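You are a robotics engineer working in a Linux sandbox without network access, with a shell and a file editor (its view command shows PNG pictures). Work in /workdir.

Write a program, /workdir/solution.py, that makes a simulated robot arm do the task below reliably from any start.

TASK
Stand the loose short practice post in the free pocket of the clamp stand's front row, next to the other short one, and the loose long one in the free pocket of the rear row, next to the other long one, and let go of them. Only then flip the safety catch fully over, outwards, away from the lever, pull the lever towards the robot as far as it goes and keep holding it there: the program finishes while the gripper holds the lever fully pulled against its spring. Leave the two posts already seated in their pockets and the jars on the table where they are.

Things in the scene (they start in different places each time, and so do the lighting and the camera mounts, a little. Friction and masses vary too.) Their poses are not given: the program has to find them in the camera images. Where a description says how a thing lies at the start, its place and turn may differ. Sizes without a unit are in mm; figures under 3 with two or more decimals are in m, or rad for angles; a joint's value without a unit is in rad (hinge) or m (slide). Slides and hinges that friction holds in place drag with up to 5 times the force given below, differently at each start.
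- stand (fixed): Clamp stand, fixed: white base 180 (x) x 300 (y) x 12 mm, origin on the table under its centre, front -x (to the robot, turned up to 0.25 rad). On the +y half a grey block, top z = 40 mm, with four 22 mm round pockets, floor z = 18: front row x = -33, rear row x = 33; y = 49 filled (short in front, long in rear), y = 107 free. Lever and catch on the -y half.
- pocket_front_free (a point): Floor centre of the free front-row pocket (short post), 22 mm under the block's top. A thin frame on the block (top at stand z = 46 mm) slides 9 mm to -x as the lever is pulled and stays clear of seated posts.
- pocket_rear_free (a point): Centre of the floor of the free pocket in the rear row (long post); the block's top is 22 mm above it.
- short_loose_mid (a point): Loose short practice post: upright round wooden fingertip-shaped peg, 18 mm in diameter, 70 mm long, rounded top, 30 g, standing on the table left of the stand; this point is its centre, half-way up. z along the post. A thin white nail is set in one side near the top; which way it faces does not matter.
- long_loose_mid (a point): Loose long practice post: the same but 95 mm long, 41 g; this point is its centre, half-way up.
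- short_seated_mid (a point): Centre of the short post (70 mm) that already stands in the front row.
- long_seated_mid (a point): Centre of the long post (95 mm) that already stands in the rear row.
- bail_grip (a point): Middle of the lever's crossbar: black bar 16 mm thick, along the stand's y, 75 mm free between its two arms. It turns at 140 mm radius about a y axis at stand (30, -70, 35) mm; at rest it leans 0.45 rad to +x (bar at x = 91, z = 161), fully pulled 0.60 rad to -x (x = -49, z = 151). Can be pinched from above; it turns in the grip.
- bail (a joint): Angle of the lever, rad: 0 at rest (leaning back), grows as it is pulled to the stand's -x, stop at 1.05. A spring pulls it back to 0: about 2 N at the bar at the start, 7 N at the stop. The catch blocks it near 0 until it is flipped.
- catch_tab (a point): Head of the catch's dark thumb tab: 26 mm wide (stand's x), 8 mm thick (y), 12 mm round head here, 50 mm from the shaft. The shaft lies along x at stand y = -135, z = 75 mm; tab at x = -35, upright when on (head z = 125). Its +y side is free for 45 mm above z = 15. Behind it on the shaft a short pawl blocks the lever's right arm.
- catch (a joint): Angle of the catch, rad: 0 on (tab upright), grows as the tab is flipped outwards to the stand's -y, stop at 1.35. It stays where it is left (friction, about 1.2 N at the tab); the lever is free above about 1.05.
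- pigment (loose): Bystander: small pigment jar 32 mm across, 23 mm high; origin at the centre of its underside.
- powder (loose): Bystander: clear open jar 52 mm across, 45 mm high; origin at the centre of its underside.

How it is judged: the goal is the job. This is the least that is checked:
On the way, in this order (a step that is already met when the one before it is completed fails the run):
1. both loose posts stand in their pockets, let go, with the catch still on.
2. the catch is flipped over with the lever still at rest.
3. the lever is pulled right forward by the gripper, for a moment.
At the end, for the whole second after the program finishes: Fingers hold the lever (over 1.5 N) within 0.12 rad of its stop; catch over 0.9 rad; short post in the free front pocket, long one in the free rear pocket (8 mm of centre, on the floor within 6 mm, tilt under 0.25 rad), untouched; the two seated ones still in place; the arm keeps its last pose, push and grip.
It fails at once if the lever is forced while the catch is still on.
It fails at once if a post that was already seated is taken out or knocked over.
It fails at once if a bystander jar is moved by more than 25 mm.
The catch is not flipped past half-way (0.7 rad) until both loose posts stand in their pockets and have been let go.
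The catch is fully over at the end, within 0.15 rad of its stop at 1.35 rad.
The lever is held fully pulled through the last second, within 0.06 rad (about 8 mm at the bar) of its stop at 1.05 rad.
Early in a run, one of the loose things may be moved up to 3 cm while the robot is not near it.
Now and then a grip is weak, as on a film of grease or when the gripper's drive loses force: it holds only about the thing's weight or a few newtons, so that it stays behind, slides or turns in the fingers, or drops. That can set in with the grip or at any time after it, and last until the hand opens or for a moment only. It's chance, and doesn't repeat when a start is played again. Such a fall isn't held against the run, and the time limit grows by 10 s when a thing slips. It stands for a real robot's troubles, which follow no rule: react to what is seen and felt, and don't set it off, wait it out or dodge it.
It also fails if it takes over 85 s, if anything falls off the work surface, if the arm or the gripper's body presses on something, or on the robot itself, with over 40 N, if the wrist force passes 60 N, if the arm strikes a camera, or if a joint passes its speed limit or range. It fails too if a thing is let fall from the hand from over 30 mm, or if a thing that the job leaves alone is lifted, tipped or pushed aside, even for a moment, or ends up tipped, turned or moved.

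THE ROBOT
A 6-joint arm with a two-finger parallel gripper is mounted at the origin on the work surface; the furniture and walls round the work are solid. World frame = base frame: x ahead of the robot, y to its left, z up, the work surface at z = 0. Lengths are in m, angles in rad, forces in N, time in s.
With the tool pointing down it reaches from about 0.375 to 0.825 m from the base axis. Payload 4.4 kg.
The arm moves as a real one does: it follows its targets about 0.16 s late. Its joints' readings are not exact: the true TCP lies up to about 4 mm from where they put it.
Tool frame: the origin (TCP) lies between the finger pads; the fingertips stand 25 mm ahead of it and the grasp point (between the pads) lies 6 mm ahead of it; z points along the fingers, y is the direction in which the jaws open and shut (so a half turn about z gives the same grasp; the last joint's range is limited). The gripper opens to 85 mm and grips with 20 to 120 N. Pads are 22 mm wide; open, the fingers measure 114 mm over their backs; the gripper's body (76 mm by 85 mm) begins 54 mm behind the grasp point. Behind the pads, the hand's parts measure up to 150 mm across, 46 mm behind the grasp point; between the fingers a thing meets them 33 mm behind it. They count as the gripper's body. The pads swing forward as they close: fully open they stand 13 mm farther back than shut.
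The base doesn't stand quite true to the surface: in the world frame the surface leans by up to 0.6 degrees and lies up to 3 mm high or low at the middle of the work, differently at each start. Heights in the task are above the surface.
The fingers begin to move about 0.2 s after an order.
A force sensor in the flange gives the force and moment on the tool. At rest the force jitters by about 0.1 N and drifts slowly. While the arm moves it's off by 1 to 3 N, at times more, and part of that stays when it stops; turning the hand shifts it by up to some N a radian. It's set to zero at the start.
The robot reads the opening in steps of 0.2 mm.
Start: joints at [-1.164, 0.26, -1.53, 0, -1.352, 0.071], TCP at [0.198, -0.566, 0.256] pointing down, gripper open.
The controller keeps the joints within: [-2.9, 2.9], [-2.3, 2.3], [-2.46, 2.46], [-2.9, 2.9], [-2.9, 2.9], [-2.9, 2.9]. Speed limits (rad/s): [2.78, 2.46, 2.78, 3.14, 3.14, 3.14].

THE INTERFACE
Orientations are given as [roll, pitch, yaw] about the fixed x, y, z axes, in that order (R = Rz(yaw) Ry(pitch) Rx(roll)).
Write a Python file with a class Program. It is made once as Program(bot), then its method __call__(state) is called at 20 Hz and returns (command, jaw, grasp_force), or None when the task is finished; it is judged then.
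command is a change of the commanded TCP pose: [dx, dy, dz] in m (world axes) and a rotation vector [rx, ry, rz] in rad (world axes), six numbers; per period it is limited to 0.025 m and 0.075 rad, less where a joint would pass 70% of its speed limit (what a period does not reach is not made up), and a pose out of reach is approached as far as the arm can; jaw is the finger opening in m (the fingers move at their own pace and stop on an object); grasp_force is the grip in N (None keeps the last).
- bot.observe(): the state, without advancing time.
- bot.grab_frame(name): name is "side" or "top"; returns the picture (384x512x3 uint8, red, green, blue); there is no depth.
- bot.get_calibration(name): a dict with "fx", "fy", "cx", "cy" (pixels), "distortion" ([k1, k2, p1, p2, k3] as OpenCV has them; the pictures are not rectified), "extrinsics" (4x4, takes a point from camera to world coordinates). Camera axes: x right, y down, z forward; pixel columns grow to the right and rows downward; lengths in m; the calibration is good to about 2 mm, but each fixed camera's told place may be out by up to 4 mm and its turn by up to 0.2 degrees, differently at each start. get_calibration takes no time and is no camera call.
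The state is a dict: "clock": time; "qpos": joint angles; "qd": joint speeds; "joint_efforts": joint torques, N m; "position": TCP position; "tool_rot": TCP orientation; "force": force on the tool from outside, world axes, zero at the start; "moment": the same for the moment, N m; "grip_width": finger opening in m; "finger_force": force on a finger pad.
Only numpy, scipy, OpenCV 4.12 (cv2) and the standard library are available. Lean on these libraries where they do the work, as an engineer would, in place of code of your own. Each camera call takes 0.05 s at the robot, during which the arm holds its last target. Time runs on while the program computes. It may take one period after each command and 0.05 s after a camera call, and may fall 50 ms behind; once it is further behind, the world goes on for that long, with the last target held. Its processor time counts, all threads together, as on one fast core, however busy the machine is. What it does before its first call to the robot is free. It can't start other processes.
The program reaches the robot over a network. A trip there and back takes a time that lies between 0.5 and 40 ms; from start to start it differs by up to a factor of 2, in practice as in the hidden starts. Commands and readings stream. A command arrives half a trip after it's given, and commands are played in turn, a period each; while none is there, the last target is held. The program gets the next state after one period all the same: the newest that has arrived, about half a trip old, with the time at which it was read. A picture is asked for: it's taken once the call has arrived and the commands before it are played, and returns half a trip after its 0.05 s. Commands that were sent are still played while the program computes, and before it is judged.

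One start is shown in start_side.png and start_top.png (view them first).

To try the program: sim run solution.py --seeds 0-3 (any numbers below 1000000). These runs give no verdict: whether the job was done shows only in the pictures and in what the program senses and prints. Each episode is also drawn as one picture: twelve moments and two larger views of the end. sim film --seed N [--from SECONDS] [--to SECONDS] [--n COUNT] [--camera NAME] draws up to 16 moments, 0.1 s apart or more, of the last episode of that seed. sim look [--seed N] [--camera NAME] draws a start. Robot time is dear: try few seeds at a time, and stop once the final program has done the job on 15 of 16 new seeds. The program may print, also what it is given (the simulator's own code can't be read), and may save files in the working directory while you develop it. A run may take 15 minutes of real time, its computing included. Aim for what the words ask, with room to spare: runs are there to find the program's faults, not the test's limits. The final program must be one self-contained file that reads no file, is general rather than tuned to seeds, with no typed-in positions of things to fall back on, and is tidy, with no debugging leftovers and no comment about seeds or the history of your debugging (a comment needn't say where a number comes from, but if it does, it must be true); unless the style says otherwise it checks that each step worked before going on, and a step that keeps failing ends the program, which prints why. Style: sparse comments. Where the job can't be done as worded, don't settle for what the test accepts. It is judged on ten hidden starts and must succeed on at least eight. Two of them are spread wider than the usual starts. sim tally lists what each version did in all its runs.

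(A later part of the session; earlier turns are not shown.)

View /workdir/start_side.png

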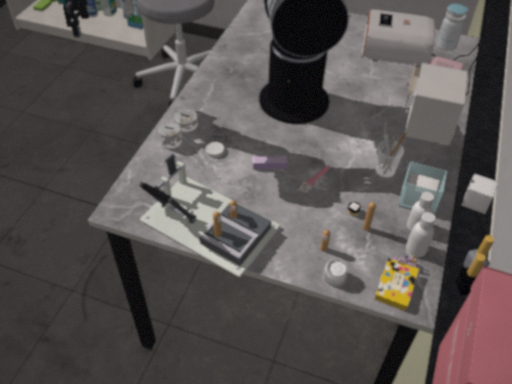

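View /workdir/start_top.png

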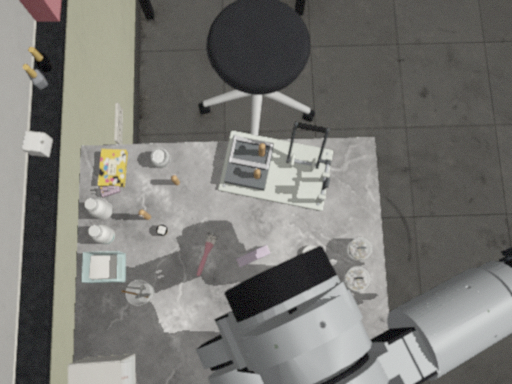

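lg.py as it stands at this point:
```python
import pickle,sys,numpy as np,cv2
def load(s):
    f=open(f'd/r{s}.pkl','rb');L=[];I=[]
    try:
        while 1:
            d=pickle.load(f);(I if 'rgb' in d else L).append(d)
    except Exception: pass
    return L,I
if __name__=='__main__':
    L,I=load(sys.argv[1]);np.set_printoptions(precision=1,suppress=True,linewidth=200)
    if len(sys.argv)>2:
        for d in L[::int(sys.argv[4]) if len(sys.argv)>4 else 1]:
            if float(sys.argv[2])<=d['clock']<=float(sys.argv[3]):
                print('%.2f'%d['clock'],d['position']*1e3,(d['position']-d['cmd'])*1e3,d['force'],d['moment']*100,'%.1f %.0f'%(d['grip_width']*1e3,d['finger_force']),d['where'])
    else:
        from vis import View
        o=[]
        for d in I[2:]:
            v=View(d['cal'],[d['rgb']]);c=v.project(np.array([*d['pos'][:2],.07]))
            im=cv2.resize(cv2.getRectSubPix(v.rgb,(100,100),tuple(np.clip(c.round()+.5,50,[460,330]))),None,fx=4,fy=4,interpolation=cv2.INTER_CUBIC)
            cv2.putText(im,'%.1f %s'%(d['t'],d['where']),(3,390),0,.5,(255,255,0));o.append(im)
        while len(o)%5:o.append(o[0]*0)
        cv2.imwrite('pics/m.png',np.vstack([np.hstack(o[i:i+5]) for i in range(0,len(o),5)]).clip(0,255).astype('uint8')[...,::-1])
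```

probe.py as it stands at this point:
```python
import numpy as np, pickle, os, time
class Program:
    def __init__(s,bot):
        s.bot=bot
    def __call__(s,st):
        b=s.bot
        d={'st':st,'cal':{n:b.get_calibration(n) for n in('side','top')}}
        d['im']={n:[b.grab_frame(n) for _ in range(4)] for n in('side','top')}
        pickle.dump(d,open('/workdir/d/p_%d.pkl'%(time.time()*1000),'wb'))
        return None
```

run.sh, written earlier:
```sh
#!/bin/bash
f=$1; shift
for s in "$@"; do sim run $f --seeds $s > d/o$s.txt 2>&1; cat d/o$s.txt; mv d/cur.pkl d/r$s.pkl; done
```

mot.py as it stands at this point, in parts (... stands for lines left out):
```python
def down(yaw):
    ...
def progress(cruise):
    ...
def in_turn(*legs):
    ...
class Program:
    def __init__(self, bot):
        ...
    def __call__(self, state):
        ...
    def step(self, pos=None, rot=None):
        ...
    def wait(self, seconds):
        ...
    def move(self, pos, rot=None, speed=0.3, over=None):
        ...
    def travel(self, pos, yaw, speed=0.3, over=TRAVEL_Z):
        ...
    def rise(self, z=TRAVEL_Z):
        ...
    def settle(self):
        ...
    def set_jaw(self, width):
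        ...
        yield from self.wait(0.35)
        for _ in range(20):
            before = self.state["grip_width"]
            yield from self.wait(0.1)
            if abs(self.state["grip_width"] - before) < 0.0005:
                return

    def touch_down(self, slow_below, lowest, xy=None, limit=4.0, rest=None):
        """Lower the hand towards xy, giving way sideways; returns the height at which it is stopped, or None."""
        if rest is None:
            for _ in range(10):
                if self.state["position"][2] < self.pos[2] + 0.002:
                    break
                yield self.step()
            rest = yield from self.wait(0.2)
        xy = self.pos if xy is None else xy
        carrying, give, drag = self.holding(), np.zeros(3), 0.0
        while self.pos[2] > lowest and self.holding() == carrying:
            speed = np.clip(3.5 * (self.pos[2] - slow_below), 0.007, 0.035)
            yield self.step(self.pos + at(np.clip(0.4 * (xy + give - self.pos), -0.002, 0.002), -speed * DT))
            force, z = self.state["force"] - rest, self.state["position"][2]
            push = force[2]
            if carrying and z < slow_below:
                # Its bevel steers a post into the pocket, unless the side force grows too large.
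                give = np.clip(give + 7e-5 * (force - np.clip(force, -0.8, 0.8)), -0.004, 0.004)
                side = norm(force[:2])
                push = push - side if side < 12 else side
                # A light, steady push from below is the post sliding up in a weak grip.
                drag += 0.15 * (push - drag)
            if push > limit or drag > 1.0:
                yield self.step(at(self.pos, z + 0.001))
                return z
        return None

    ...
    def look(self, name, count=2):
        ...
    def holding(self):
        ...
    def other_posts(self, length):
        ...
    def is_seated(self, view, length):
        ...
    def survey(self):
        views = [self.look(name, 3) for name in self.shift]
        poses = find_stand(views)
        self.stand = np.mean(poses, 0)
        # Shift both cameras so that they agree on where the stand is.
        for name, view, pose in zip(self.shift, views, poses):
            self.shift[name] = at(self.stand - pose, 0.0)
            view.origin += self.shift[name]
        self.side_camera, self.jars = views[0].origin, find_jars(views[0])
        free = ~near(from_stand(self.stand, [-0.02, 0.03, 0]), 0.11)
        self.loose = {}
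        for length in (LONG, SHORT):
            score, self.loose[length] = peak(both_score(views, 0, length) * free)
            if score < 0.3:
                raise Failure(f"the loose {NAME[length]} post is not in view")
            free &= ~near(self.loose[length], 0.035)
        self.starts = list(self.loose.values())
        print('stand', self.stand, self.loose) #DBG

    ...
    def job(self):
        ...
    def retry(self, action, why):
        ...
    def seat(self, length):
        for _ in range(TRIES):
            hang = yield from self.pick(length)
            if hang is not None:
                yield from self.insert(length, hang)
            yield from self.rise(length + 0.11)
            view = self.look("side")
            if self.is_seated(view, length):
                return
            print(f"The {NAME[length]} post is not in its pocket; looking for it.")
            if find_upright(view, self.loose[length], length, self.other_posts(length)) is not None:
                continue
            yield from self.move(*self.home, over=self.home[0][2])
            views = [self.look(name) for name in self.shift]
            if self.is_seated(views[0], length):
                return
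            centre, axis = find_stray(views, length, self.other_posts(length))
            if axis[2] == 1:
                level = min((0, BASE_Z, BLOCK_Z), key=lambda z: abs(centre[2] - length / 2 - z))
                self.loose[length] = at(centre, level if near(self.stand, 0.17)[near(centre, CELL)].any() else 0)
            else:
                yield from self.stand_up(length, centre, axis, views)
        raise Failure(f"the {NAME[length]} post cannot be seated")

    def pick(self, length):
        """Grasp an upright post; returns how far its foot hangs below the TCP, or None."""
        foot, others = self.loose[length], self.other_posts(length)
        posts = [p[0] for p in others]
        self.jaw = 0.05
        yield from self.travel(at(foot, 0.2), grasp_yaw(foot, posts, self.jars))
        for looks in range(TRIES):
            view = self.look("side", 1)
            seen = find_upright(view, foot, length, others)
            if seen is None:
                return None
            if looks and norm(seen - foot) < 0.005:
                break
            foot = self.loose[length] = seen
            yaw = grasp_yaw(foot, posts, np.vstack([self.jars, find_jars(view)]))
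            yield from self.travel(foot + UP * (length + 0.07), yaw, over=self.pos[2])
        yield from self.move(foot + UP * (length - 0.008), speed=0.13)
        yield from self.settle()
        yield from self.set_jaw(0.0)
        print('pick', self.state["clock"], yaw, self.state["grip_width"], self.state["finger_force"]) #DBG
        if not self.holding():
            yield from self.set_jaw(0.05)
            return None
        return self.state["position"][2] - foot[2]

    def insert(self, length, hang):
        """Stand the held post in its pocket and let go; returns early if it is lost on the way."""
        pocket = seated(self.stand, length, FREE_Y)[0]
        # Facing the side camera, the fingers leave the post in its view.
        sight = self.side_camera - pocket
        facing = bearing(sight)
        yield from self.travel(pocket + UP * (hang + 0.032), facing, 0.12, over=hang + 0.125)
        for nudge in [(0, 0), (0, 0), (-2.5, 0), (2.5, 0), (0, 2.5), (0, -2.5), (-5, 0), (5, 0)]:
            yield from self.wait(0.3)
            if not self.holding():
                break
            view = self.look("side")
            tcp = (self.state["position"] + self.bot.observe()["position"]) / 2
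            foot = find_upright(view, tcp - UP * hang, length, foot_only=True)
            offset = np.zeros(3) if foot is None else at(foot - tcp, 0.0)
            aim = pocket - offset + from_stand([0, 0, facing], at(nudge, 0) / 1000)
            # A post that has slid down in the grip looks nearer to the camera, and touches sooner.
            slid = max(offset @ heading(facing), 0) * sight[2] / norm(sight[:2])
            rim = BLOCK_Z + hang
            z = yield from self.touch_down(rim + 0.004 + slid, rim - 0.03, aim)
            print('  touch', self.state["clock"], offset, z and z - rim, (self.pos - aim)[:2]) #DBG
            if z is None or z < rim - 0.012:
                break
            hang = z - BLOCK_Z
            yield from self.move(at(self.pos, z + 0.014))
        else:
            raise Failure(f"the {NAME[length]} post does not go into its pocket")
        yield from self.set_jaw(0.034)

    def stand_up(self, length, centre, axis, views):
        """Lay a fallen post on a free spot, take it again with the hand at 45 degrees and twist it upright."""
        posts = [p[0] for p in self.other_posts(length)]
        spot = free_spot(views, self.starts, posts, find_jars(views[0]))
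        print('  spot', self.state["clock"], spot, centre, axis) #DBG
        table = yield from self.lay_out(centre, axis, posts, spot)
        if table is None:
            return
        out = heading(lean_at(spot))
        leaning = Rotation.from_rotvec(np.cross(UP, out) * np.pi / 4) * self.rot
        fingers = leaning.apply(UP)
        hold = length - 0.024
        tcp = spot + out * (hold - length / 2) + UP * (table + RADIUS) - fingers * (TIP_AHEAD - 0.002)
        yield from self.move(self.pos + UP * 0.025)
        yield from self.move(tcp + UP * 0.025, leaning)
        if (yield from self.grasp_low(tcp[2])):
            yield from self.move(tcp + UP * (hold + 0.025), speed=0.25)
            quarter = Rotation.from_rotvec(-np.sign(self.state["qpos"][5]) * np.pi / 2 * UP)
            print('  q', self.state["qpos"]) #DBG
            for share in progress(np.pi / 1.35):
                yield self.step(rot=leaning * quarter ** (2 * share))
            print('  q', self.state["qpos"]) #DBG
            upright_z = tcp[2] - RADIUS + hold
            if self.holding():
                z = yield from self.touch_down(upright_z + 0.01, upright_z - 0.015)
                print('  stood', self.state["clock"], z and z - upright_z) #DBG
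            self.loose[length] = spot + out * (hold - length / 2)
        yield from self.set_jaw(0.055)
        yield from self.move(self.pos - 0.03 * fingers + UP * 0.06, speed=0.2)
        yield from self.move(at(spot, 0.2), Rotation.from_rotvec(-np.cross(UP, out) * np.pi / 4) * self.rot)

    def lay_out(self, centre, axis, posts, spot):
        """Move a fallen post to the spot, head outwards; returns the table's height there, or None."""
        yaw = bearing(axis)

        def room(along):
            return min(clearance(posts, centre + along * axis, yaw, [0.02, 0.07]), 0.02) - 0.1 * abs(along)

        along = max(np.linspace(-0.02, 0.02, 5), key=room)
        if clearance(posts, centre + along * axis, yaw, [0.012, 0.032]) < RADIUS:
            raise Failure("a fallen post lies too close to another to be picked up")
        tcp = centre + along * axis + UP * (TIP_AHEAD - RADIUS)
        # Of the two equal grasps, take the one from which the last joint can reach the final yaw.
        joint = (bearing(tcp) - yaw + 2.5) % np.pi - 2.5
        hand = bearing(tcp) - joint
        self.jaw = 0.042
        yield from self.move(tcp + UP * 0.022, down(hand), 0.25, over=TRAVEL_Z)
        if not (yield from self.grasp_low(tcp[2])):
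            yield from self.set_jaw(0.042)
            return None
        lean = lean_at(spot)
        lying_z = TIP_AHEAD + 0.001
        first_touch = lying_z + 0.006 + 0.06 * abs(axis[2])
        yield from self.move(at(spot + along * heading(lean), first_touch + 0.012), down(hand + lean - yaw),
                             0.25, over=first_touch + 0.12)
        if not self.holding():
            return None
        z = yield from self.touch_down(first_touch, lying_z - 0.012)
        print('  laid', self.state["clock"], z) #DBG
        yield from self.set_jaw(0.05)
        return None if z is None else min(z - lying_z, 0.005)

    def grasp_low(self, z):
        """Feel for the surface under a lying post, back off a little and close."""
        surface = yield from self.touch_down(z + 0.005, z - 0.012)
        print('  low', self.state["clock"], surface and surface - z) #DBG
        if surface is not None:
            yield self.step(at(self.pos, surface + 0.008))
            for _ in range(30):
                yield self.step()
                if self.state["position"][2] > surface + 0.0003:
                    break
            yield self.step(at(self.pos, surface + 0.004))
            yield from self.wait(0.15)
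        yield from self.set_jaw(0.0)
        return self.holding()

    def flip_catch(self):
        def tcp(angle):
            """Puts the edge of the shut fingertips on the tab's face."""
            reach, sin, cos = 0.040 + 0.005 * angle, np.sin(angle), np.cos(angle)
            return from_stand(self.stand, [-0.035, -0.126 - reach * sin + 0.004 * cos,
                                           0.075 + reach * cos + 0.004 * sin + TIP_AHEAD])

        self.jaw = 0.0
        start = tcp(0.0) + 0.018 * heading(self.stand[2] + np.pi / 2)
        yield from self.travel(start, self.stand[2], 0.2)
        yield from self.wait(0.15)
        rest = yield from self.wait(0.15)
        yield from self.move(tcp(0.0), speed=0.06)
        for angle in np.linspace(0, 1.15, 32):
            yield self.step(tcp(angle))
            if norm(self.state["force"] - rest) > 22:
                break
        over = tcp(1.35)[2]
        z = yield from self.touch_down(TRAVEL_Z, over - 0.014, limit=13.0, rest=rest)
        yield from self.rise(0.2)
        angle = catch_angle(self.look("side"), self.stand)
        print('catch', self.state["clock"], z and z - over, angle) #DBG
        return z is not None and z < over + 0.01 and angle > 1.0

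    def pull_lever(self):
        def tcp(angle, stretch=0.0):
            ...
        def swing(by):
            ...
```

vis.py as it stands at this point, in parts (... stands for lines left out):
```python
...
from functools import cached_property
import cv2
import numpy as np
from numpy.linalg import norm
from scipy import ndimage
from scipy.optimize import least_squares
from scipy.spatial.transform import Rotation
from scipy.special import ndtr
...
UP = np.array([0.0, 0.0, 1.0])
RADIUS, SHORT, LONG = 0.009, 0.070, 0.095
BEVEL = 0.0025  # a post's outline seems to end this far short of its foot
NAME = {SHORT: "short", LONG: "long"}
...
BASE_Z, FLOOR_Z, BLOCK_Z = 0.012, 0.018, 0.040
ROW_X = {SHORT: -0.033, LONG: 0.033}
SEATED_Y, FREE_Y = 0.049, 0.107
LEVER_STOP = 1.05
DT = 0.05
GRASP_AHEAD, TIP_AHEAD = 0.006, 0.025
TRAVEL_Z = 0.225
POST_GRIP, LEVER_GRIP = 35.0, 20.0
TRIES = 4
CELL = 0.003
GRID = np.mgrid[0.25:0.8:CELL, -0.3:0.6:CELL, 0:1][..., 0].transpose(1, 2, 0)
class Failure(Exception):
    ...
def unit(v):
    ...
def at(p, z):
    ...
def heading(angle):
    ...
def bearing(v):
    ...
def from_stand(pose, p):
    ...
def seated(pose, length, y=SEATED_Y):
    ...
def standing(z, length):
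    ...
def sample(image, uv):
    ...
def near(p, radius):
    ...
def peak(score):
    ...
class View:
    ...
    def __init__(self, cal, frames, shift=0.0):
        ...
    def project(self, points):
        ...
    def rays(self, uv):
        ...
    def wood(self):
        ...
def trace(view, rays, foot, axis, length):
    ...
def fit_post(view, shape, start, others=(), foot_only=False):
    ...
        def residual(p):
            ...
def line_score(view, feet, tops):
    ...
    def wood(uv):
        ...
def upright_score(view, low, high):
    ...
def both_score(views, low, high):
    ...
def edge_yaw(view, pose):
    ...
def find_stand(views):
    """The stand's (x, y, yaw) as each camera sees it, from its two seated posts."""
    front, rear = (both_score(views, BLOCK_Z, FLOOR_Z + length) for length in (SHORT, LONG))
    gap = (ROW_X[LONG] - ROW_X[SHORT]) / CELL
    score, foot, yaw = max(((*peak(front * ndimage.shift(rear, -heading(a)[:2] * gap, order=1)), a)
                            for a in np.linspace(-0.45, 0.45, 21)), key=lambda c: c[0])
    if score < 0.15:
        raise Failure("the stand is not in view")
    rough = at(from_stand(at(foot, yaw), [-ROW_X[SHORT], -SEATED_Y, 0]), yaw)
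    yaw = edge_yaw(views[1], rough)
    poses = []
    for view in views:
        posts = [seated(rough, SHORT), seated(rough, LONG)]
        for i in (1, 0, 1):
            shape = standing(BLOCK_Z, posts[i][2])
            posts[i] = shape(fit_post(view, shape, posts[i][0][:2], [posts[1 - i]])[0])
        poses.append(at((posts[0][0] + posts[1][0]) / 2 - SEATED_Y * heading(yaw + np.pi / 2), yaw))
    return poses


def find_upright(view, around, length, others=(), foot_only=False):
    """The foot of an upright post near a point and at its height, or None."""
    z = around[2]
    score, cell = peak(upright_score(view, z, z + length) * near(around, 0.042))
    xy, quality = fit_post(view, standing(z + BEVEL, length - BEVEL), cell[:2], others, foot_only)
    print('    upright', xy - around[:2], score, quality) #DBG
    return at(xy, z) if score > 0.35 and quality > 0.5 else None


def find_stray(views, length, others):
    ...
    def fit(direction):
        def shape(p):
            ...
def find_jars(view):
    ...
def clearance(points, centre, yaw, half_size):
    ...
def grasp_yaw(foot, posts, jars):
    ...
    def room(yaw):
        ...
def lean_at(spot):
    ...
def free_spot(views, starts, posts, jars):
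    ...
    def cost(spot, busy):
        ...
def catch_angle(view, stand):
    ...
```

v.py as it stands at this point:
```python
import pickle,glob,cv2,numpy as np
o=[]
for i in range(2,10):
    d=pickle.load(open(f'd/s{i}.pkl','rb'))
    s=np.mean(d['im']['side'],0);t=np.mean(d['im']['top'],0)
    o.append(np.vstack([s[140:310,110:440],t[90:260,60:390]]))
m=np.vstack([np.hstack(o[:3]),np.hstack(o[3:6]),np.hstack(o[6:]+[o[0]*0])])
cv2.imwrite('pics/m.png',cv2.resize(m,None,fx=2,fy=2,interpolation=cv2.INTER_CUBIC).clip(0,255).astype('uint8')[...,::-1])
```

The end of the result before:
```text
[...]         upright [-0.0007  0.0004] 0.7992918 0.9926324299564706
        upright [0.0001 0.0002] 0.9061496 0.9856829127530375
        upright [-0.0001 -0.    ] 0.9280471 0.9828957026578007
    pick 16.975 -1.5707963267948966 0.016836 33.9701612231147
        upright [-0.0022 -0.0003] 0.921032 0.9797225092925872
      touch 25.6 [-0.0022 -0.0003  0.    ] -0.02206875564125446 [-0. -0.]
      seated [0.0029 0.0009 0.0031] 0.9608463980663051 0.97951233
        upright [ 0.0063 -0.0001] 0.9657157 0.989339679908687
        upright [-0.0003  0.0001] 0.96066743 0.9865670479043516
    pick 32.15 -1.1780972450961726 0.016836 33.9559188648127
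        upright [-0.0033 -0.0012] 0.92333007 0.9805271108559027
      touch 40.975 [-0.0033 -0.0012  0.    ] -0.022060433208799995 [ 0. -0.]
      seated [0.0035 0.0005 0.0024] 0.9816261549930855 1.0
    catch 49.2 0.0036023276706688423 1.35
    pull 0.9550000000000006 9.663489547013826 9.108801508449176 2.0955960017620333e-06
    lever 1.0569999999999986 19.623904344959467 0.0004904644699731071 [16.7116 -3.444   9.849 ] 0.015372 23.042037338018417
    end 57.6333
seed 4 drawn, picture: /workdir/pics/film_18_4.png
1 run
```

```bash
cd /workdir; sed -i 's/z < over + 0.01 and/z < over + 0.012 and/' mot.py; (cat vis.py mot.py hook.py hook_drop.py; echo "WHICH,WHEN=2,19") > dev.py; ./run.sh dev.py 8; python3 lg.py 8; cp $(ls -t pics/film*|head -1) pics/f.png
```

View /workdir/pics/f.png

```text
seed 8: stopped at 85.00 s: out of time (85.0 s, 1.05 s of it while the program computed)
  peaks (forces smoothed over 0.04 s; joint_speed as a share of its limit): {'wrist_N': 40.15, 'joint_speed': 0.51}
  printed:
    stand [ 0.4926 -0.058   0.147 ] {0.095: array([0.442, 0.327, 0.   ]), 0.07: array([0.427, 0.249, 0.   ])}
        upright [0.0226 0.0052] 0.9418638 0.9642070299119831
        upright [ 0.0004 -0.0008] 0.94886017 0.9697676727562844
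    pick 7.1083 -1.5707963267948966 0.016836 33.96976318443194
      seated [-0.0126 -0.0133 -0.0115] 0.5910996448001438 0.0
    The short post is not in its pocket; looking for it.
        upright [-0.0414  0.0043] 0.012300458 0.28310884104987954
      seated [-0.0149 -0.0098 -0.0108] 0.39708725910437126 0.004928702
      stray 0.7601672 [0.481 0.156 0.009] [ 0.3827 -0.9239  0.    ]
        end (array([ 0.0027, -0.0037, -0.0007]), array([ 0.003 , -0.0036, -0.0002])) (np.float64(0.9803384040255542), np.float64(0.9892295994316642))
        end (array([ 0.0031, -0.0008, -0.0008]), array([-0.0005, -0.002 , -0.0002])) (np.float64(0.9775520251696743), np.float64(0.966976619030575))
      spot 14.5167 [0.514 0.228 0.   ] [0.484  0.1524 0.009 ] [ 0.3784 -0.9256  0.    ]
      low 21.5 4.313149023461166e-05
      laid 26.65 0.029423256202100123
      low 31.9 -0.004450750063371471
      q [ 0.2754  1.0262 -0.8938  0.3376 -1.9229 -2.6855]
      q [ 0.2754  1.0298 -0.8977  0.3405 -1.9294  0.4247]
      stood 39.25 0.0024619298556145947
        upright [-0.0026 -0.004 ] 0.96291363 0.9807759492290195
        upright [ 0.0004 -0.0001] 0.97682524 0.9824803519915883
    pick 47.0333 -1.5707963267948966 0.016836 33.97944753756747
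        upright [-0.0062 -0.0041] 0.959502 0.9840998040524244
      touch 56.1583 [-0.0062 -0.0041  0.    ] -0.02236928436735576 [ 0. -0.]
      seated [0.004  0.0005 0.0044] 0.9658156610978393 1.0
        upright [ 0.0083 -0.0006] 0.9396917 0.9567997693329385
        upright [ 0.0001 -0.0004] 0.94634706 0.9612678579546088
    pick 62.3 -1.5707963267948966 0.016836 34.208100234973244
        upright [ 0.0008 -0.0019] 0.80259055 0.979049062549846
      touch 70.9167 [ 0.0008 -0.0019  0.    ] -0.02229571301379886 [ 0. -0.]
      seated [0.0039 0.0006 0.0023] 0.9833296777062058 1.0
    catch 79.4917 0.000597522140340756 1.35
seed 8 drawn, picture: /workdir/pics/film_19_8.png
1 run
```

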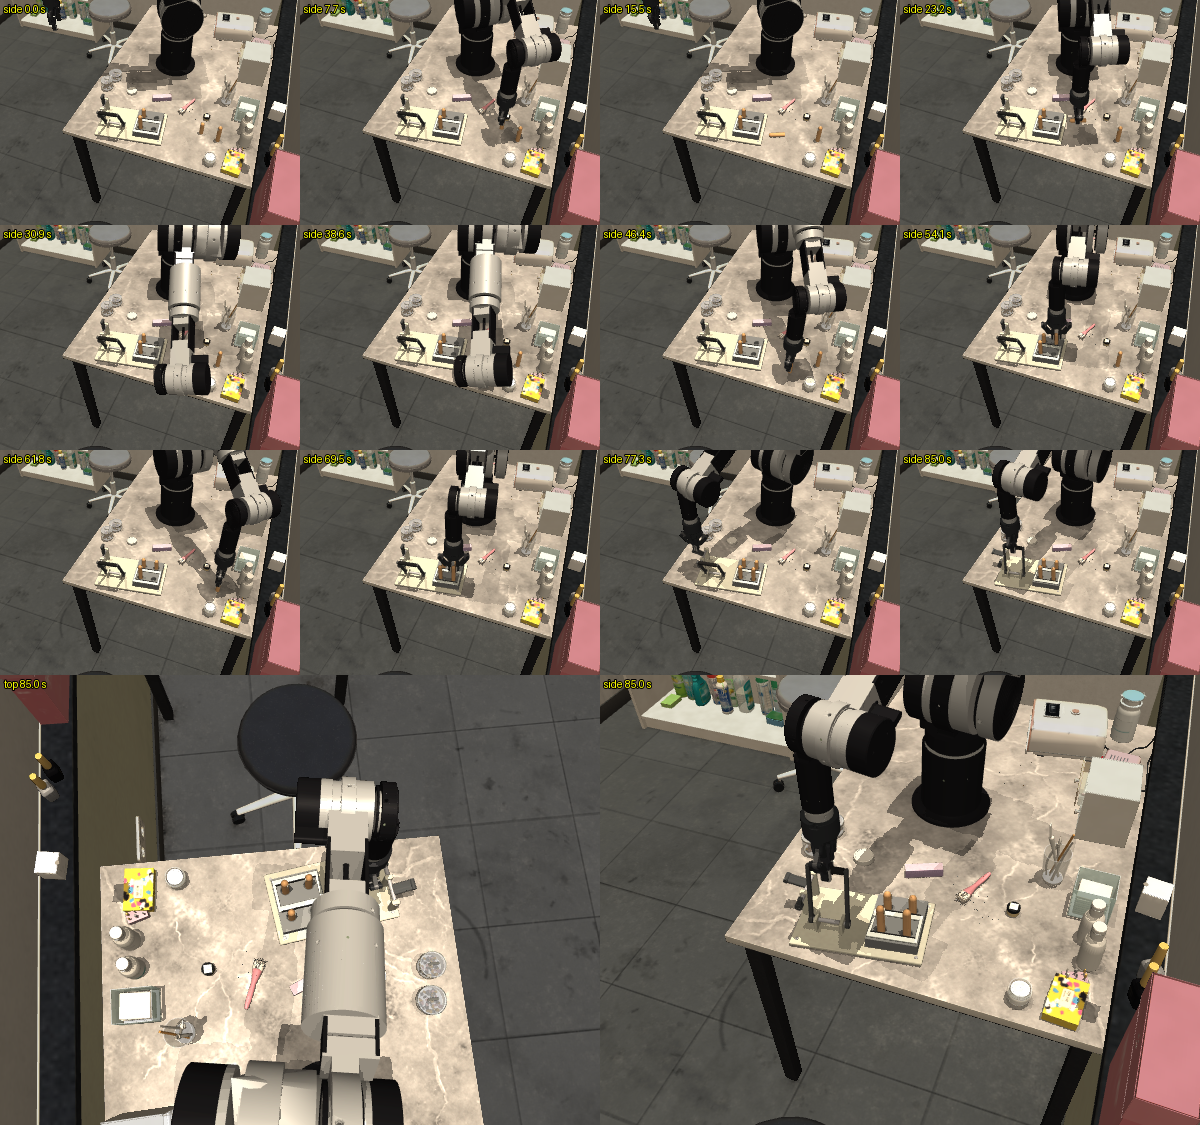

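```bash
cd /workdir; cat > tl.py <<'E'
from lg import *
import itertools
L,I=load(sys.argv[1])
for w,g in itertools.groupby(L,key=lambda d:d['where']):
    g=list(g);print('%.1f +%.1f F%.0f'%(g[0]['clock'],len(g)*.05,max(np.linalg.norm(d['force']) for d in g)),w.replace('seat/',''))
E
python3 tl.py 8; python3 lg.py 8 19 22.8 3|cut -c1-130; python3 lg.py 8 38.9 40.2 2|cut -c1-130
```

```text
0.0 +0.1 F0 
0.7 +4.4 F17 pick/travel/move
5.4 +1.1 F17 pick/move
6.5 +0.2 F16 pick/settle/wait
6.6 +0.6 F16 pick/set_jaw/wait
7.2 +2.8 F17 insert/travel/move
9.9 +0.3 F12 insert/wait
10.2 +0.7 F11 insert/set_jaw/wait
10.9 +0.7 F12 rise/move
11.7 +2.9 F13 move
15.3 +4.0 F17 stand_up/lay_out/move
19.4 +0.1 F16 stand_up/lay_out/grasp_low/touch_down
19.4 +0.2 F16 stand_up/lay_out/grasp_low/touch_down/wait
19.6 +2.0 F41 stand_up/lay_out/grasp_low/touch_down
21.6 +0.2 F45 stand_up/lay_out/grasp_low
21.8 +0.2 F16 stand_up/lay_out/grasp_low/wait
21.9 +0.6 F19 stand_up/lay_out/grasp_low/set_jaw/wait
22.5 +2.6 F19 stand_up/lay_out/move
25.1 +0.1 F14 stand_up/lay_out/touch_down
25.1 +0.2 F14 stand_up/lay_out/touch_down/wait
25.3 +1.4 F27 stand_up/lay_out/touch_down
26.7 +0.6 F29 stand_up/lay_out/set_jaw/wait
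27.2 +1.9 F15 stand_up/move
29.1 +0.2 F15 stand_up/grasp_low/touch_down/wait
29.3 +2.7 F19 stand_up/grasp_low/touch_down
31.9 +0.3 F19 stand_up/grasp_low
32.2 +0.2 F14 stand_up/grasp_low/wait
32.4 +0.6 F17 stand_up/grasp_low/set_jaw/wait
33.0 +0.8 F18 stand_up/move
33.8 +2.9 F17 stand_up
36.6 +0.2 F10 stand_up/touch_down/wait
36.8 +2.5 F10 stand_up/touch_down
39.3 +0.7 F9 stand_up/set_jaw/wait
40.0 +2.3 F11 stand_up/move
42.2 +2.9 F9 pick/travel/move
45.3 +1.1 F4 pick/move
46.4 +0.2 F3 pick/settle/wait
46.5 +0.6 F6 pick/set_jaw/wait
47.1 +3.2 F12 insert/travel/move
50.3 +0.3 F11 insert/wait
50.7 +0.2 F11 insert/touch_down/wait
50.9 +5.3 F35 insert/touch_down
56.2 +0.5 F37 insert/set_jaw/wait
56.7 +1.0 F12 rise/move
57.7 +2.7 F17 pick/travel/move
60.5 +1.1 F16 pick/move
61.6 +0.2 F15 pick/settle/wait
61.8 +0.6 F17 pick/set_jaw/wait
62.4 +2.7 F17 insert/travel/move
65.0 +0.3 F11 insert/wait
65.5 +0.2 F11 insert/touch_down/wait
65.7 +5.3 F28 insert/touch_down
71.0 +0.5 F29 insert/set_jaw/wait
71.4 +1.0 F12 rise/move
72.5 +1.9 F13 retry/flip_catch/travel/move
74.4 +0.3 F11 retry/flip_catch/wait
74.7 +0.9 F11 retry/flip_catch/move
75.5 +1.6 F13 retry/flip_catch
77.1 +1.5 F22 retry/flip_catch/touch_down
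78.6 +0.9 F24 retry/flip_catch/rise/move
79.7 +2.6 F17 retry/pull_lever/travel/move
82.2 +0.2 F16 retry/pull_lever/settle/wait
82.4 +0.2 F16 retry/pull_lever/wait
82.5 +0.8 F23 retry/pull_lever/set_jaw/wait
83.3 +1.8 F31 retry/pull_lever/swing
19.00 [485.2 150.7 104.3] [ 1.2 -1.7 45.8] [ 8.1 13.4  1.2] [ 0.9 -0.3  9.7] 41.9 0 seat/stand_up/lay_out/move
19.15 [483.6 150.1  70.5] [-0.4 -2.3 22.7] [ 8.4 13.4 -0.5] [0.5 0.9 9. ] 41.9 0 seat/stand_up/lay_out/move
19.30 [482.  149.4  50.4] [-1.9 -2.9  3.4] [ 8.9 13.3 -0.4] [ 0.   0.2 10. ] 41.9 0 seat/stand_up/lay_out/move
19.45 [483.4 150.2  47. ] [-0.6 -2.1 -0. ] [ 8.4 13.5  0.4] [-0.3  0.7  9.7] 41.9 0 seat/stand_up/lay_out/grasp_low/touch_down/wai
19.60 [483.7 151.2  47. ] [-0.3 -1.1  3.5] [ 8.6 14.  -0. ] [1.2 1.2 9. ] 41.9 0 seat/stand_up/lay_out/grasp_low/touch_down
19.75 [485.1 152.1  47. ] [ 1.1 -0.3  8.7] [ 8.1 13.6  0.1] [1.1 0.8 9.1] 41.9 0 seat/stand_up/lay_out/grasp_low/touch_down
19.90 [487.3 153.   45.7] [ 3.3  0.7 11.1] [ 7.9 13.7  1.1] [ 1.1 -0.5  8.6] 41.9 0 seat/stand_up/lay_out/grasp_low/touch_down
20.05 [485.9 152.4  39.2] [1.9 0.1 6.6] [ 8.  14.3  0. ] [ 1.4 -0.3  8.3] 41.9 0 seat/stand_up/lay_out/grasp_low/touch_down
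20.20 [483.3 151.4  33. ] [-0.6 -1.   1.6] [ 8.5 13.1 -0.1] [-0.1  1.   9.7] 41.9 0 seat/stand_up/lay_out/grasp_low/touch_down
20.35 [483.4 151.8  31.7] [-0.6 -0.5  1.3] [ 8.8 13.   0.1] [-0.8 -0.6  9.9] 41.9 0 seat/stand_up/lay_out/grasp_low/touch_down
20.50 [484.1 152.1  31.7] [ 0.2 -0.2  2.4] [ 8.3 13.   0.1] [ 0.6 -0.3 10.1] 41.9 0 seat/stand_up/lay_out/grasp_low/touch_down
20.65 [484.5 152.3  31.2] [ 0.5 -0.1  2.9] [ 8.4 13.5  0.1] [ 0.7 -0.3  8.2] 41.9 0 seat/stand_up/lay_out/grasp_low/touch_down
20.80 [484.2 152.2  29.5] [ 0.3 -0.2  2.3] [ 8.3 13.4  0.1] [-0.   0.3  8.4] 41.9 0 seat/stand_up/lay_out/grasp_low/touch_down
20.95 [484.  152.1  28.1] [ 0.1 -0.3  1.9] [ 8.6 13.7  0.3] [ 1.2 -0.6  9.6] 41.9 0 seat/stand_up/lay_out/grasp_low/touch_down
21.10 [484.3 152.2  27.3] [ 0.3 -0.2  2.1] [ 8.  13.6  0.3] [0.9 0.6 8.8] 41.9 0 seat/stand_up/lay_out/grasp_low/touch_down
21.25 [484.4 152.2  26.4] [ 0.4 -0.1  2.4] [ 8.5 13.   0.1] [ 1.3 -0.4  8.2] 41.9 0 seat/stand_up/lay_out/grasp_low/touch_down
21.40 [484.5 152.3  25.4] [ 0.5 -0.1  2.4] [ 8.6 13.3  0.1] [0.1 0.  9. ] 41.9 0 seat/stand_up/lay_out/grasp_low/touch_down
21.55 [484.5 152.2  24.9] [ 0.5 -0.1 -8.2] [ 6.1 15.1 41.5] [27.4 56.4  8.8] 42.1 21 seat/stand_up/lay_out/grasp_low
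21.70 [484.5 152.2  26.1] [ 0.5 -0.1 -3. ] [ 7.9 13.3 -0.6] [0.4 1.3 8.2] 42.1 0 seat/stand_up/lay_out/grasp_low
21.85 [484.1 152.1  29. ] [ 0.1 -0.2 -0. ] [ 8.5 13.6  0.2] [ 1.8 -0.6  8.8] 42.1 0 seat/stand_up/lay_out/grasp_low/wait
22.00 [484.2 152.1  29.2] [ 0.3 -0.2  0.1] [ 8.5 13.4 -0. ] [0.6 0.4 9. ] 42.1 0 seat/stand_up/lay_out/grasp_low/set_jaw/wait
22.15 [484.2 152.2  29.2] [ 0.3 -0.2  0.1] [ 8.4 13.3 -0.1] [ 0.6 -0.1  8.3] 37.3 0 seat/stand_up/lay_out/grasp_low/set_jaw/wait
22.30 [484.3 152.2  29.2] [ 0.3 -0.2  0.2] [ 8.8 13.3  7.6] [-0.9  8.2 10.7] 16.5 35 seat/stand_up/lay_out/grasp_low/set_jaw/wait
22.45 [484.3 152.2  29.2] [ 0.3 -0.2  0.1] [ 8.9 13.4  9.5] [ 4.1 -8.5 10.7] 16.5 35 seat/stand_up/lay_out/grasp_low/set_jaw/wait
22.60 [484.3 152.2  29.2] [ 0.3 -0.2 -6.6] [ 8.7 13.6  9.6] [ 5.5 -7.1 10.6] 16.5 35 seat/stand_up/lay_out/move
22.75 [482.5 151.5  31.1] [ -1.5  -0.9 -28.6] [ 8.6 12.9 -1.1] [ 0.2 -1.4  8.9] 16.5 34 seat/stand_up/lay_out/move
38.90 [540.8 222.6  70. ] [-0.1 -0.4  2. ] [ 8.3 -0.6 -4.2] [-12.6 -47.6  -9.5] 16.3 34 seat/stand_up/touch_down
39.00 [540.7 222.6  69.2] [-0.1 -0.5  1.9] [ 8.5 -0.4 -4.2] [-13.4 -47.8 -10. ] 16.3 34 seat/stand_up/touch_down
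39.10 [540.6 222.5  68.5] [-0.2 -0.5  1.9] [ 8.7 -0.4 -3.7] [-12.3 -46.2 -10.3] 16.3 34 seat/stand_up/touch_down
39.20 [540.8 222.6  68.1] [ 0.  -0.5 -1. ] [ 8.1 -1.   2.7] [-12.2  52.1   3.7] 16.3 35 seat/stand_up/touch_down
39.30 [541.2 222.7  68.1] [ 0.4 -0.4 -1. ] [ 7.3 -2.1  5. ] [-19.2 101.5  15.2] 16.3 35 seat/stand_up/set_jaw/wait
39.40 [541.3 222.7  68.1] [ 0.4 -0.4 -1. ] [ 7.4 -1.3  3.8] [-14.4  80.8   9.2] 16.3 35 seat/stand_up/set_jaw/wait
39.50 [541.3 222.7  68.1] [ 0.5 -0.4 -1.1] [ 8.3 -0.3 -4.1] [-12.1 -42.7  -9.6] 21.0 0 seat/stand_up/set_jaw/wait
39.60 [541.3 222.7  68.1] [ 0.4 -0.4 -1.1] [ 8.4 -0.2 -4. ] [-12.5 -42.4 -10.4] 35.9 0 seat/stand_up/set_jaw/wait
39.70 [541.3 222.7  68.1] [ 0.5 -0.4 -1. ] [ 8.2 -0.3 -4. ] [-12.5 -43.5  -9.9] 50.7 0 seat/stand_up/set_jaw/wait
39.80 [541.3 222.7  68.1] [ 0.5 -0.3 -1.1] [ 8.2 -0.4 -4.1] [-13.6 -42.9 -10.4] 55.1 0 seat/stand_up/set_jaw/wait
39.90 [541.3 222.7  68.1] [ 0.4 -0.3 -1.1] [ 8.4 -0.3 -4.1] [-11.9 -43.9 -10.5] 55.1 0 seat/stand_up/set_jaw/wait
40.00 [541.3 222.7  68.1] [-0.  -0.3 -3. ] [ 8.3 -0.3 -4.1] [-12.8 -42.1 -10.2] 55.1 0 seat/stand_up/move
40.10 [541.3 222.7  68.1] [-1.7  0.  -9.3] [ 8.2 -0.4 -4.3] [-11.8 -42.3 -10.1] 55.1 0 seat/stand_up/move
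40.20 [541.4 222.7  69.1] [ -4.5   0.5 -20.3] [ 8.7 -0.4 -4.7] [-12.4 -47.7 -12.4] 55.1 0 seat/stand_up/move
```

```bash
cd /workdir; cat > ed.py <<'E'
class F:
    def __init__(s,f): s.f=f;s.s=open(f).read()
    def rep(s,a,b):
        assert s.s.count(a)==1,(s.s.count(a),a)
        s.s=s.s.replace(a,b);open(s.f,'w').write(s.s)
    def block(s,a,b,new):
        i=s.s.index(a);j=s.s.index(b,i);s.s=s.s[:i]+new+s.s[j:];open(s.f,'w').write(s.s)
E
python3 - <<'E'
from ed import F
v=F('vis.py');m=F('mot.py')
v.block("    score, foot, yaw = max(","    rough =",'''    yaws = np.linspace(-0.45, 0.45, 21)
    scores = np.array([front * ndimage.shift(rear, -heading(a)[:2] * gap, order=1) for a in yaws])
    if scores.max() < 0.15:
        raise Failure("the stand is not in view")
    # The loose posts can make a similar pair, but they stand further left.
    y = GRID[..., 1]
    scores *= y < y[scores.max(0) > 0.45 * scores.max()].min() + 0.04
    best = np.unravel_index(scores.argmax(), scores.shape)
    yaw, foot = yaws[best[0]], GRID[best[1:]]
''')
v.rep("def find_upright(",'''def find_loose(views, stand):
    """The feet of the two loose posts, by length."""
    score = np.maximum(both_score(views, 0, SHORT), both_score(views, 0, LONG))
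    score *= (GRID - at(stand, 0.0)) @ heading(stand[2] + np.pi / 2) > 0.1
    feet = []
    for _ in range(2):
        best, foot = peak(score)
        print('  loose', best) #DBG
        if best < 0.3:
            raise Failure("a loose post is not in view")
        score *= ~near(foot, 0.04)
        feet.append(foot)

    def fit(lengths):
        posts, misfit = [(foot, UP, n) for foot, n in zip(feet, lengths)], 0.0
        for i, n in enumerate(lengths):
            top, top_quality = fit_post(views[1], standing(BEVEL, n - BEVEL), feet[i][:2], [posts[1 - i]])
            side, side_quality = fit_post(views[0], standing(BEVEL, n - BEVEL), top, [posts[1 - i]])
            misfit += 2 - top_quality - side_quality + 20 * norm(top - side)
            posts[i] = at(top, 0.0), UP, n
        print('  misfit', misfit) #DBG
        return misfit, {n: foot for foot, _, n in posts}

    return min(fit((SHORT, LONG)), fit((LONG, SHORT)), key=lambda f: f[0])[1]


def find_upright(''')
m.block("        free = ~near","        self.starts","        self.loose = find_loose(views, self.stand)\n")
m.block("                level = min(","            else:\n                yield from self.stand_up",'''                on_stand = clearance(centre, at(self.stand, 0.0), self.stand[2], [0.09, 0.15]) == 0
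                levels = np.array([BASE_Z, BLOCK_Z] if on_stand else [0.0])
                self.loose[length] = at(centre, levels[abs(centre[2] - length / 2 - levels).argmin()])
''')
m.rep("limit=4.0, rest=None):","limit=4.0, rest=None, creep=0.007):")
m.rep("            speed = np.clip(3.5 * (self.pos[2] - slow_below), 0.007, 0.035)\n",'''            lagging = self.state["position"][2] - self.pos[2] > 0.007
            speed = creep if lagging else np.clip(3.5 * (self.pos[2] - slow_below), creep, 0.03)
''')
m.rep("self.touch_down(z + 0.005, z - 0.012)","self.touch_down(z + 0.004, z - 0.012, creep=0.005)")
m.rep("TIP_AHEAD + 0.001","TIP_AHEAD + 0.004")
m.rep("lying_z + 0.006 +","lying_z + 0.004 +")
m.rep('''        spot = free_spot(views, self.starts, posts, find_jars(views[0]))''','''        self.jars = find_jars(views[0])
        spot = free_spot(views, self.starts, posts, self.jars)''')
m.block("        def room(along)","        tcp = centre + along",'''        block = from_stand(self.stand, np.mgrid[-65:66:5, 20:136:5, 0:1].reshape(3, -1).T * 0.001)

        def room(along):
            place, fingers = centre + along * axis, [0.011, 0.032]
            gaps = [0.01, clearance(posts, place, yaw, [0.014, 0.06]) - RADIUS]
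            if place[2] < BLOCK_Z:
                gaps += [clearance(block, place, yaw, fingers) - 0.001,
                         clearance(self.jars, place, yaw, fingers) - 0.022]
            return min(gaps)

        along = max((0, -0.01, 0.01, -0.02, 0.02), key=room)
        if room(along) < 0:
            raise Failure("there is no room for the fingers round a fallen post")
''')
m.rep("        yaw = bearing(axis)\n\n","        yaw = bearing(axis)\n")
m.rep('''            if not self.holding():
                break
            view''','''            if not self.holding():
                return
            view''')
E
for s in $(seq 20 35); do sim run probe.py --seeds $s >/dev/null; mv d/p_*.pkl d/s$s.pkl; done
cat > t8.py <<'E'
from vis import *
import pickle,glob,io,contextlib,time
np.set_printoptions(precision=3,suppress=True)
o=[]
for i in [*range(10),*range(20,36)]:
    d=pickle.load(open(f'd/s{i}.pkl','rb'));t=time.process_time();V=[View(d['cal'][n],d['im'][n][:3]) for n in('side','top')];P=find_stand(V);S=np.mean(P,0)
    for v,p in zip(V,P): v.origin=v.origin+at(S-p,0)
    b=io.StringIO()
    with contextlib.redirect_stdout(b): Lo=find_loose(V,S)
    J=find_jars(V[0]);posts=[Lo[LONG],seated(S,SHORT)[0],seated(S,LONG)[0]];y=grasp_yaw(Lo[SHORT],posts,J);t=time.process_time()-t
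    sp=free_spot(V,list(Lo.values()),posts,J)
    print(i,S,Lo[SHORT][:2],Lo[LONG][:2],np.array([float(l.split()[1]) for l in b.getvalue().splitlines()]),'yaw %.2f catch %.2f t %.2f'%(y,catch_angle(V[0],S),t))
    v=V[1];im=cv2.resize(v.rgb,None,fx=2,fy=2);P2=lambda p:tuple((v.project(p)*2+.5).astype(int))
    for j in J: cv2.circle(im,P2(at(j,.04)),1,(255,0,0))
    h=heading(y+np.pi/2)*.072;cv2.line(im,P2(Lo[SHORT]-h),P2(Lo[SHORT]+h),(0,0,255));cv2.circle(im,P2(Lo[LONG]),8,(0,255,0))
    for n in ROW_X: cv2.circle(im,P2(seated(S,n,FREE_Y)[0]),8,(255,0,255))
    cv2.arrowedLine(im,P2(sp-.048*heading(lean_at(sp))),P2(sp+.048*heading(lean_at(sp))),(0,160,160))
    c=P2(np.array([.47,.2,0]));o.append(im[c[1]-125:c[1]+125,c[0]-200:c[0]+200])
o+=[o[0]*0]*4
cv2.imwrite('pics/m.png',np.vstack([np.hstack(o[i:i+5]) for i in range(0,30,5)]).clip(0,255).astype('uint8')[...,::-1])
E
python3 t8.py
```

View /workdir/pics/m.png

```text
0 [ 0.522 -0.079 -0.246] [0.499 0.268] [0.509 0.155] [0.981 0.916 1.007 0.223] yaw -1.70 catch 0.00 t 0.54
1 [ 0.516 -0.003  0.225] [0.378 0.259] [0.42 0.3 ] [0.972 0.971 0.118 0.83 ] yaw -1.83 catch 0.15 t 0.54
2 [ 0.478 -0.069 -0.201] [0.484 0.326] [0.556 0.201] [0.994 0.966 1.161 0.335] yaw -1.57 catch 0.00 t 0.52
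3 [ 0.489 -0.17   0.039] [0.491 0.16 ] [0.503 0.247] [0.96  0.879 0.918 0.06 ] yaw -1.57 catch 0.00 t 0.49
4 [ 0.535 -0.055 -0.21 ] [0.384 0.197] [0.521 0.314] [0.908 0.768 0.751 0.137] yaw -1.57 catch 0.00 t 0.49
5 [ 0.529 -0.023 -0.111] [0.374 0.356] [0.532 0.219] [0.862 0.77  0.213 1.191] yaw -1.57 catch 0.00 t 0.53
6 [ 0.501 -0.06  -0.06 ] [0.549 0.247] [0.4   0.177] [0.911 0.873 1.07  0.141] yaw -1.57 catch 0.00 t 0.50
7 [ 0.521 -0.012 -0.135] [0.539 0.209] [0.509 0.324] [0.781 0.721 1.068 0.12 ] yaw -1.57 catch 0.00 t 0.48
8 [ 0.492 -0.058  0.144] [0.432 0.25 ] [0.449 0.327] [0.868 0.792 1.061 0.128] yaw -1.57 catch 0.00 t 0.45
9 [ 0.539 -0.076  0.138] [0.385 0.215] [0.547 0.13 ] [0.896 0.877 0.516 0.12 ] yaw -1.57 catch 0.00 t 0.51
20 [ 0.488 -0.031  0.   ] [0.546 0.227] [0.46  0.157] [0.949 0.896 0.269 0.935] yaw -1.57 catch 0.00 t 0.46
21 [ 0.529 -0.042 -0.204] [0.458 0.273] [0.42  0.237] [0.85  0.798 0.094 1.251] yaw -1.96 catch 0.00 t 0.50
22 [ 0.499 -0.156  0.075] [0.443 0.103] [0.413 0.315] [0.713 0.693 0.995 0.113] yaw -1.57 catch 0.00 t 0.47
23 [ 0.524 -0.042 -0.192] [0.467 0.252] [0.502 0.177] [0.975 0.87  1.153 0.229] yaw -1.57 catch 0.15 t 0.47
24 [ 0.506 -0.135  0.003] [0.486 0.229] [0.438 0.124] [0.944 0.901 0.082 1.065] yaw -2.09 catch 0.00 t 0.51
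25 [ 0.478 -0.147 -0.009] [0.392 0.227] [0.556 0.275] [0.915 0.908 0.258 0.982] yaw -1.57 catch 0.00 t 0.50
26 [ 0.473 -0.051  0.108] [0.407 0.218] [0.479 0.343] [0.986 0.8   0.937 0.098] yaw -1.57 catch 0.00 t 0.55
27 [ 0.477 -0.141 -0.087] [0.404 0.37 ] [0.594 0.298] [0.955 0.943 0.143 0.79 ] yaw -1.57 catch 0.00 t 0.50
28 [ 0.533 -0.009 -0.231] [0.545 0.216] [0.581 0.182] [0.993 0.85  0.921 0.096] yaw -1.05 catch 0.00 t 0.45
29 [ 0.465 -0.097 -0.111] [0.505 0.182] [0.392 0.256] [0.868 0.866 0.14  0.865] yaw -1.57 catch 0.00 t 0.54
30 [ 0.487 -0.143  0.048] [0.413 0.224] [0.48  0.193] [0.976 0.875 1.126 0.156] yaw -1.31 catch 0.00 t 0.51
31 [ 0.508 -0.124 -0.015] [0.51  0.255] [0.389 0.33 ] [0.963 0.956 1.252 0.076] yaw -1.57 catch 0.00 t 0.52
32 [ 0.476 -0.158 -0.09 ] [0.481 0.341] [0.393 0.38 ] [0.753 0.753 0.094 1.095] yaw -1.44 catch 0.00 t 0.54
33 [ 0.506 -0.123 -0.123] [0.489 0.254] [0.55  0.295] [0.97  0.818 0.992 0.094] yaw -1.70 catch 0.00 t 0.51
34 [ 0.463 -0.056  0.078] [0.4   0.196] [0.376 0.318] [0.881 0.851 0.826 0.042] yaw -1.57 catch 0.00 t 0.50
35 [ 0.484 -0.105  0.225] [0.484 0.106] [0.341 0.257] [0.781 0.712 0.1   0.838] yaw -1.57 catch 0.00 t 0.48
```

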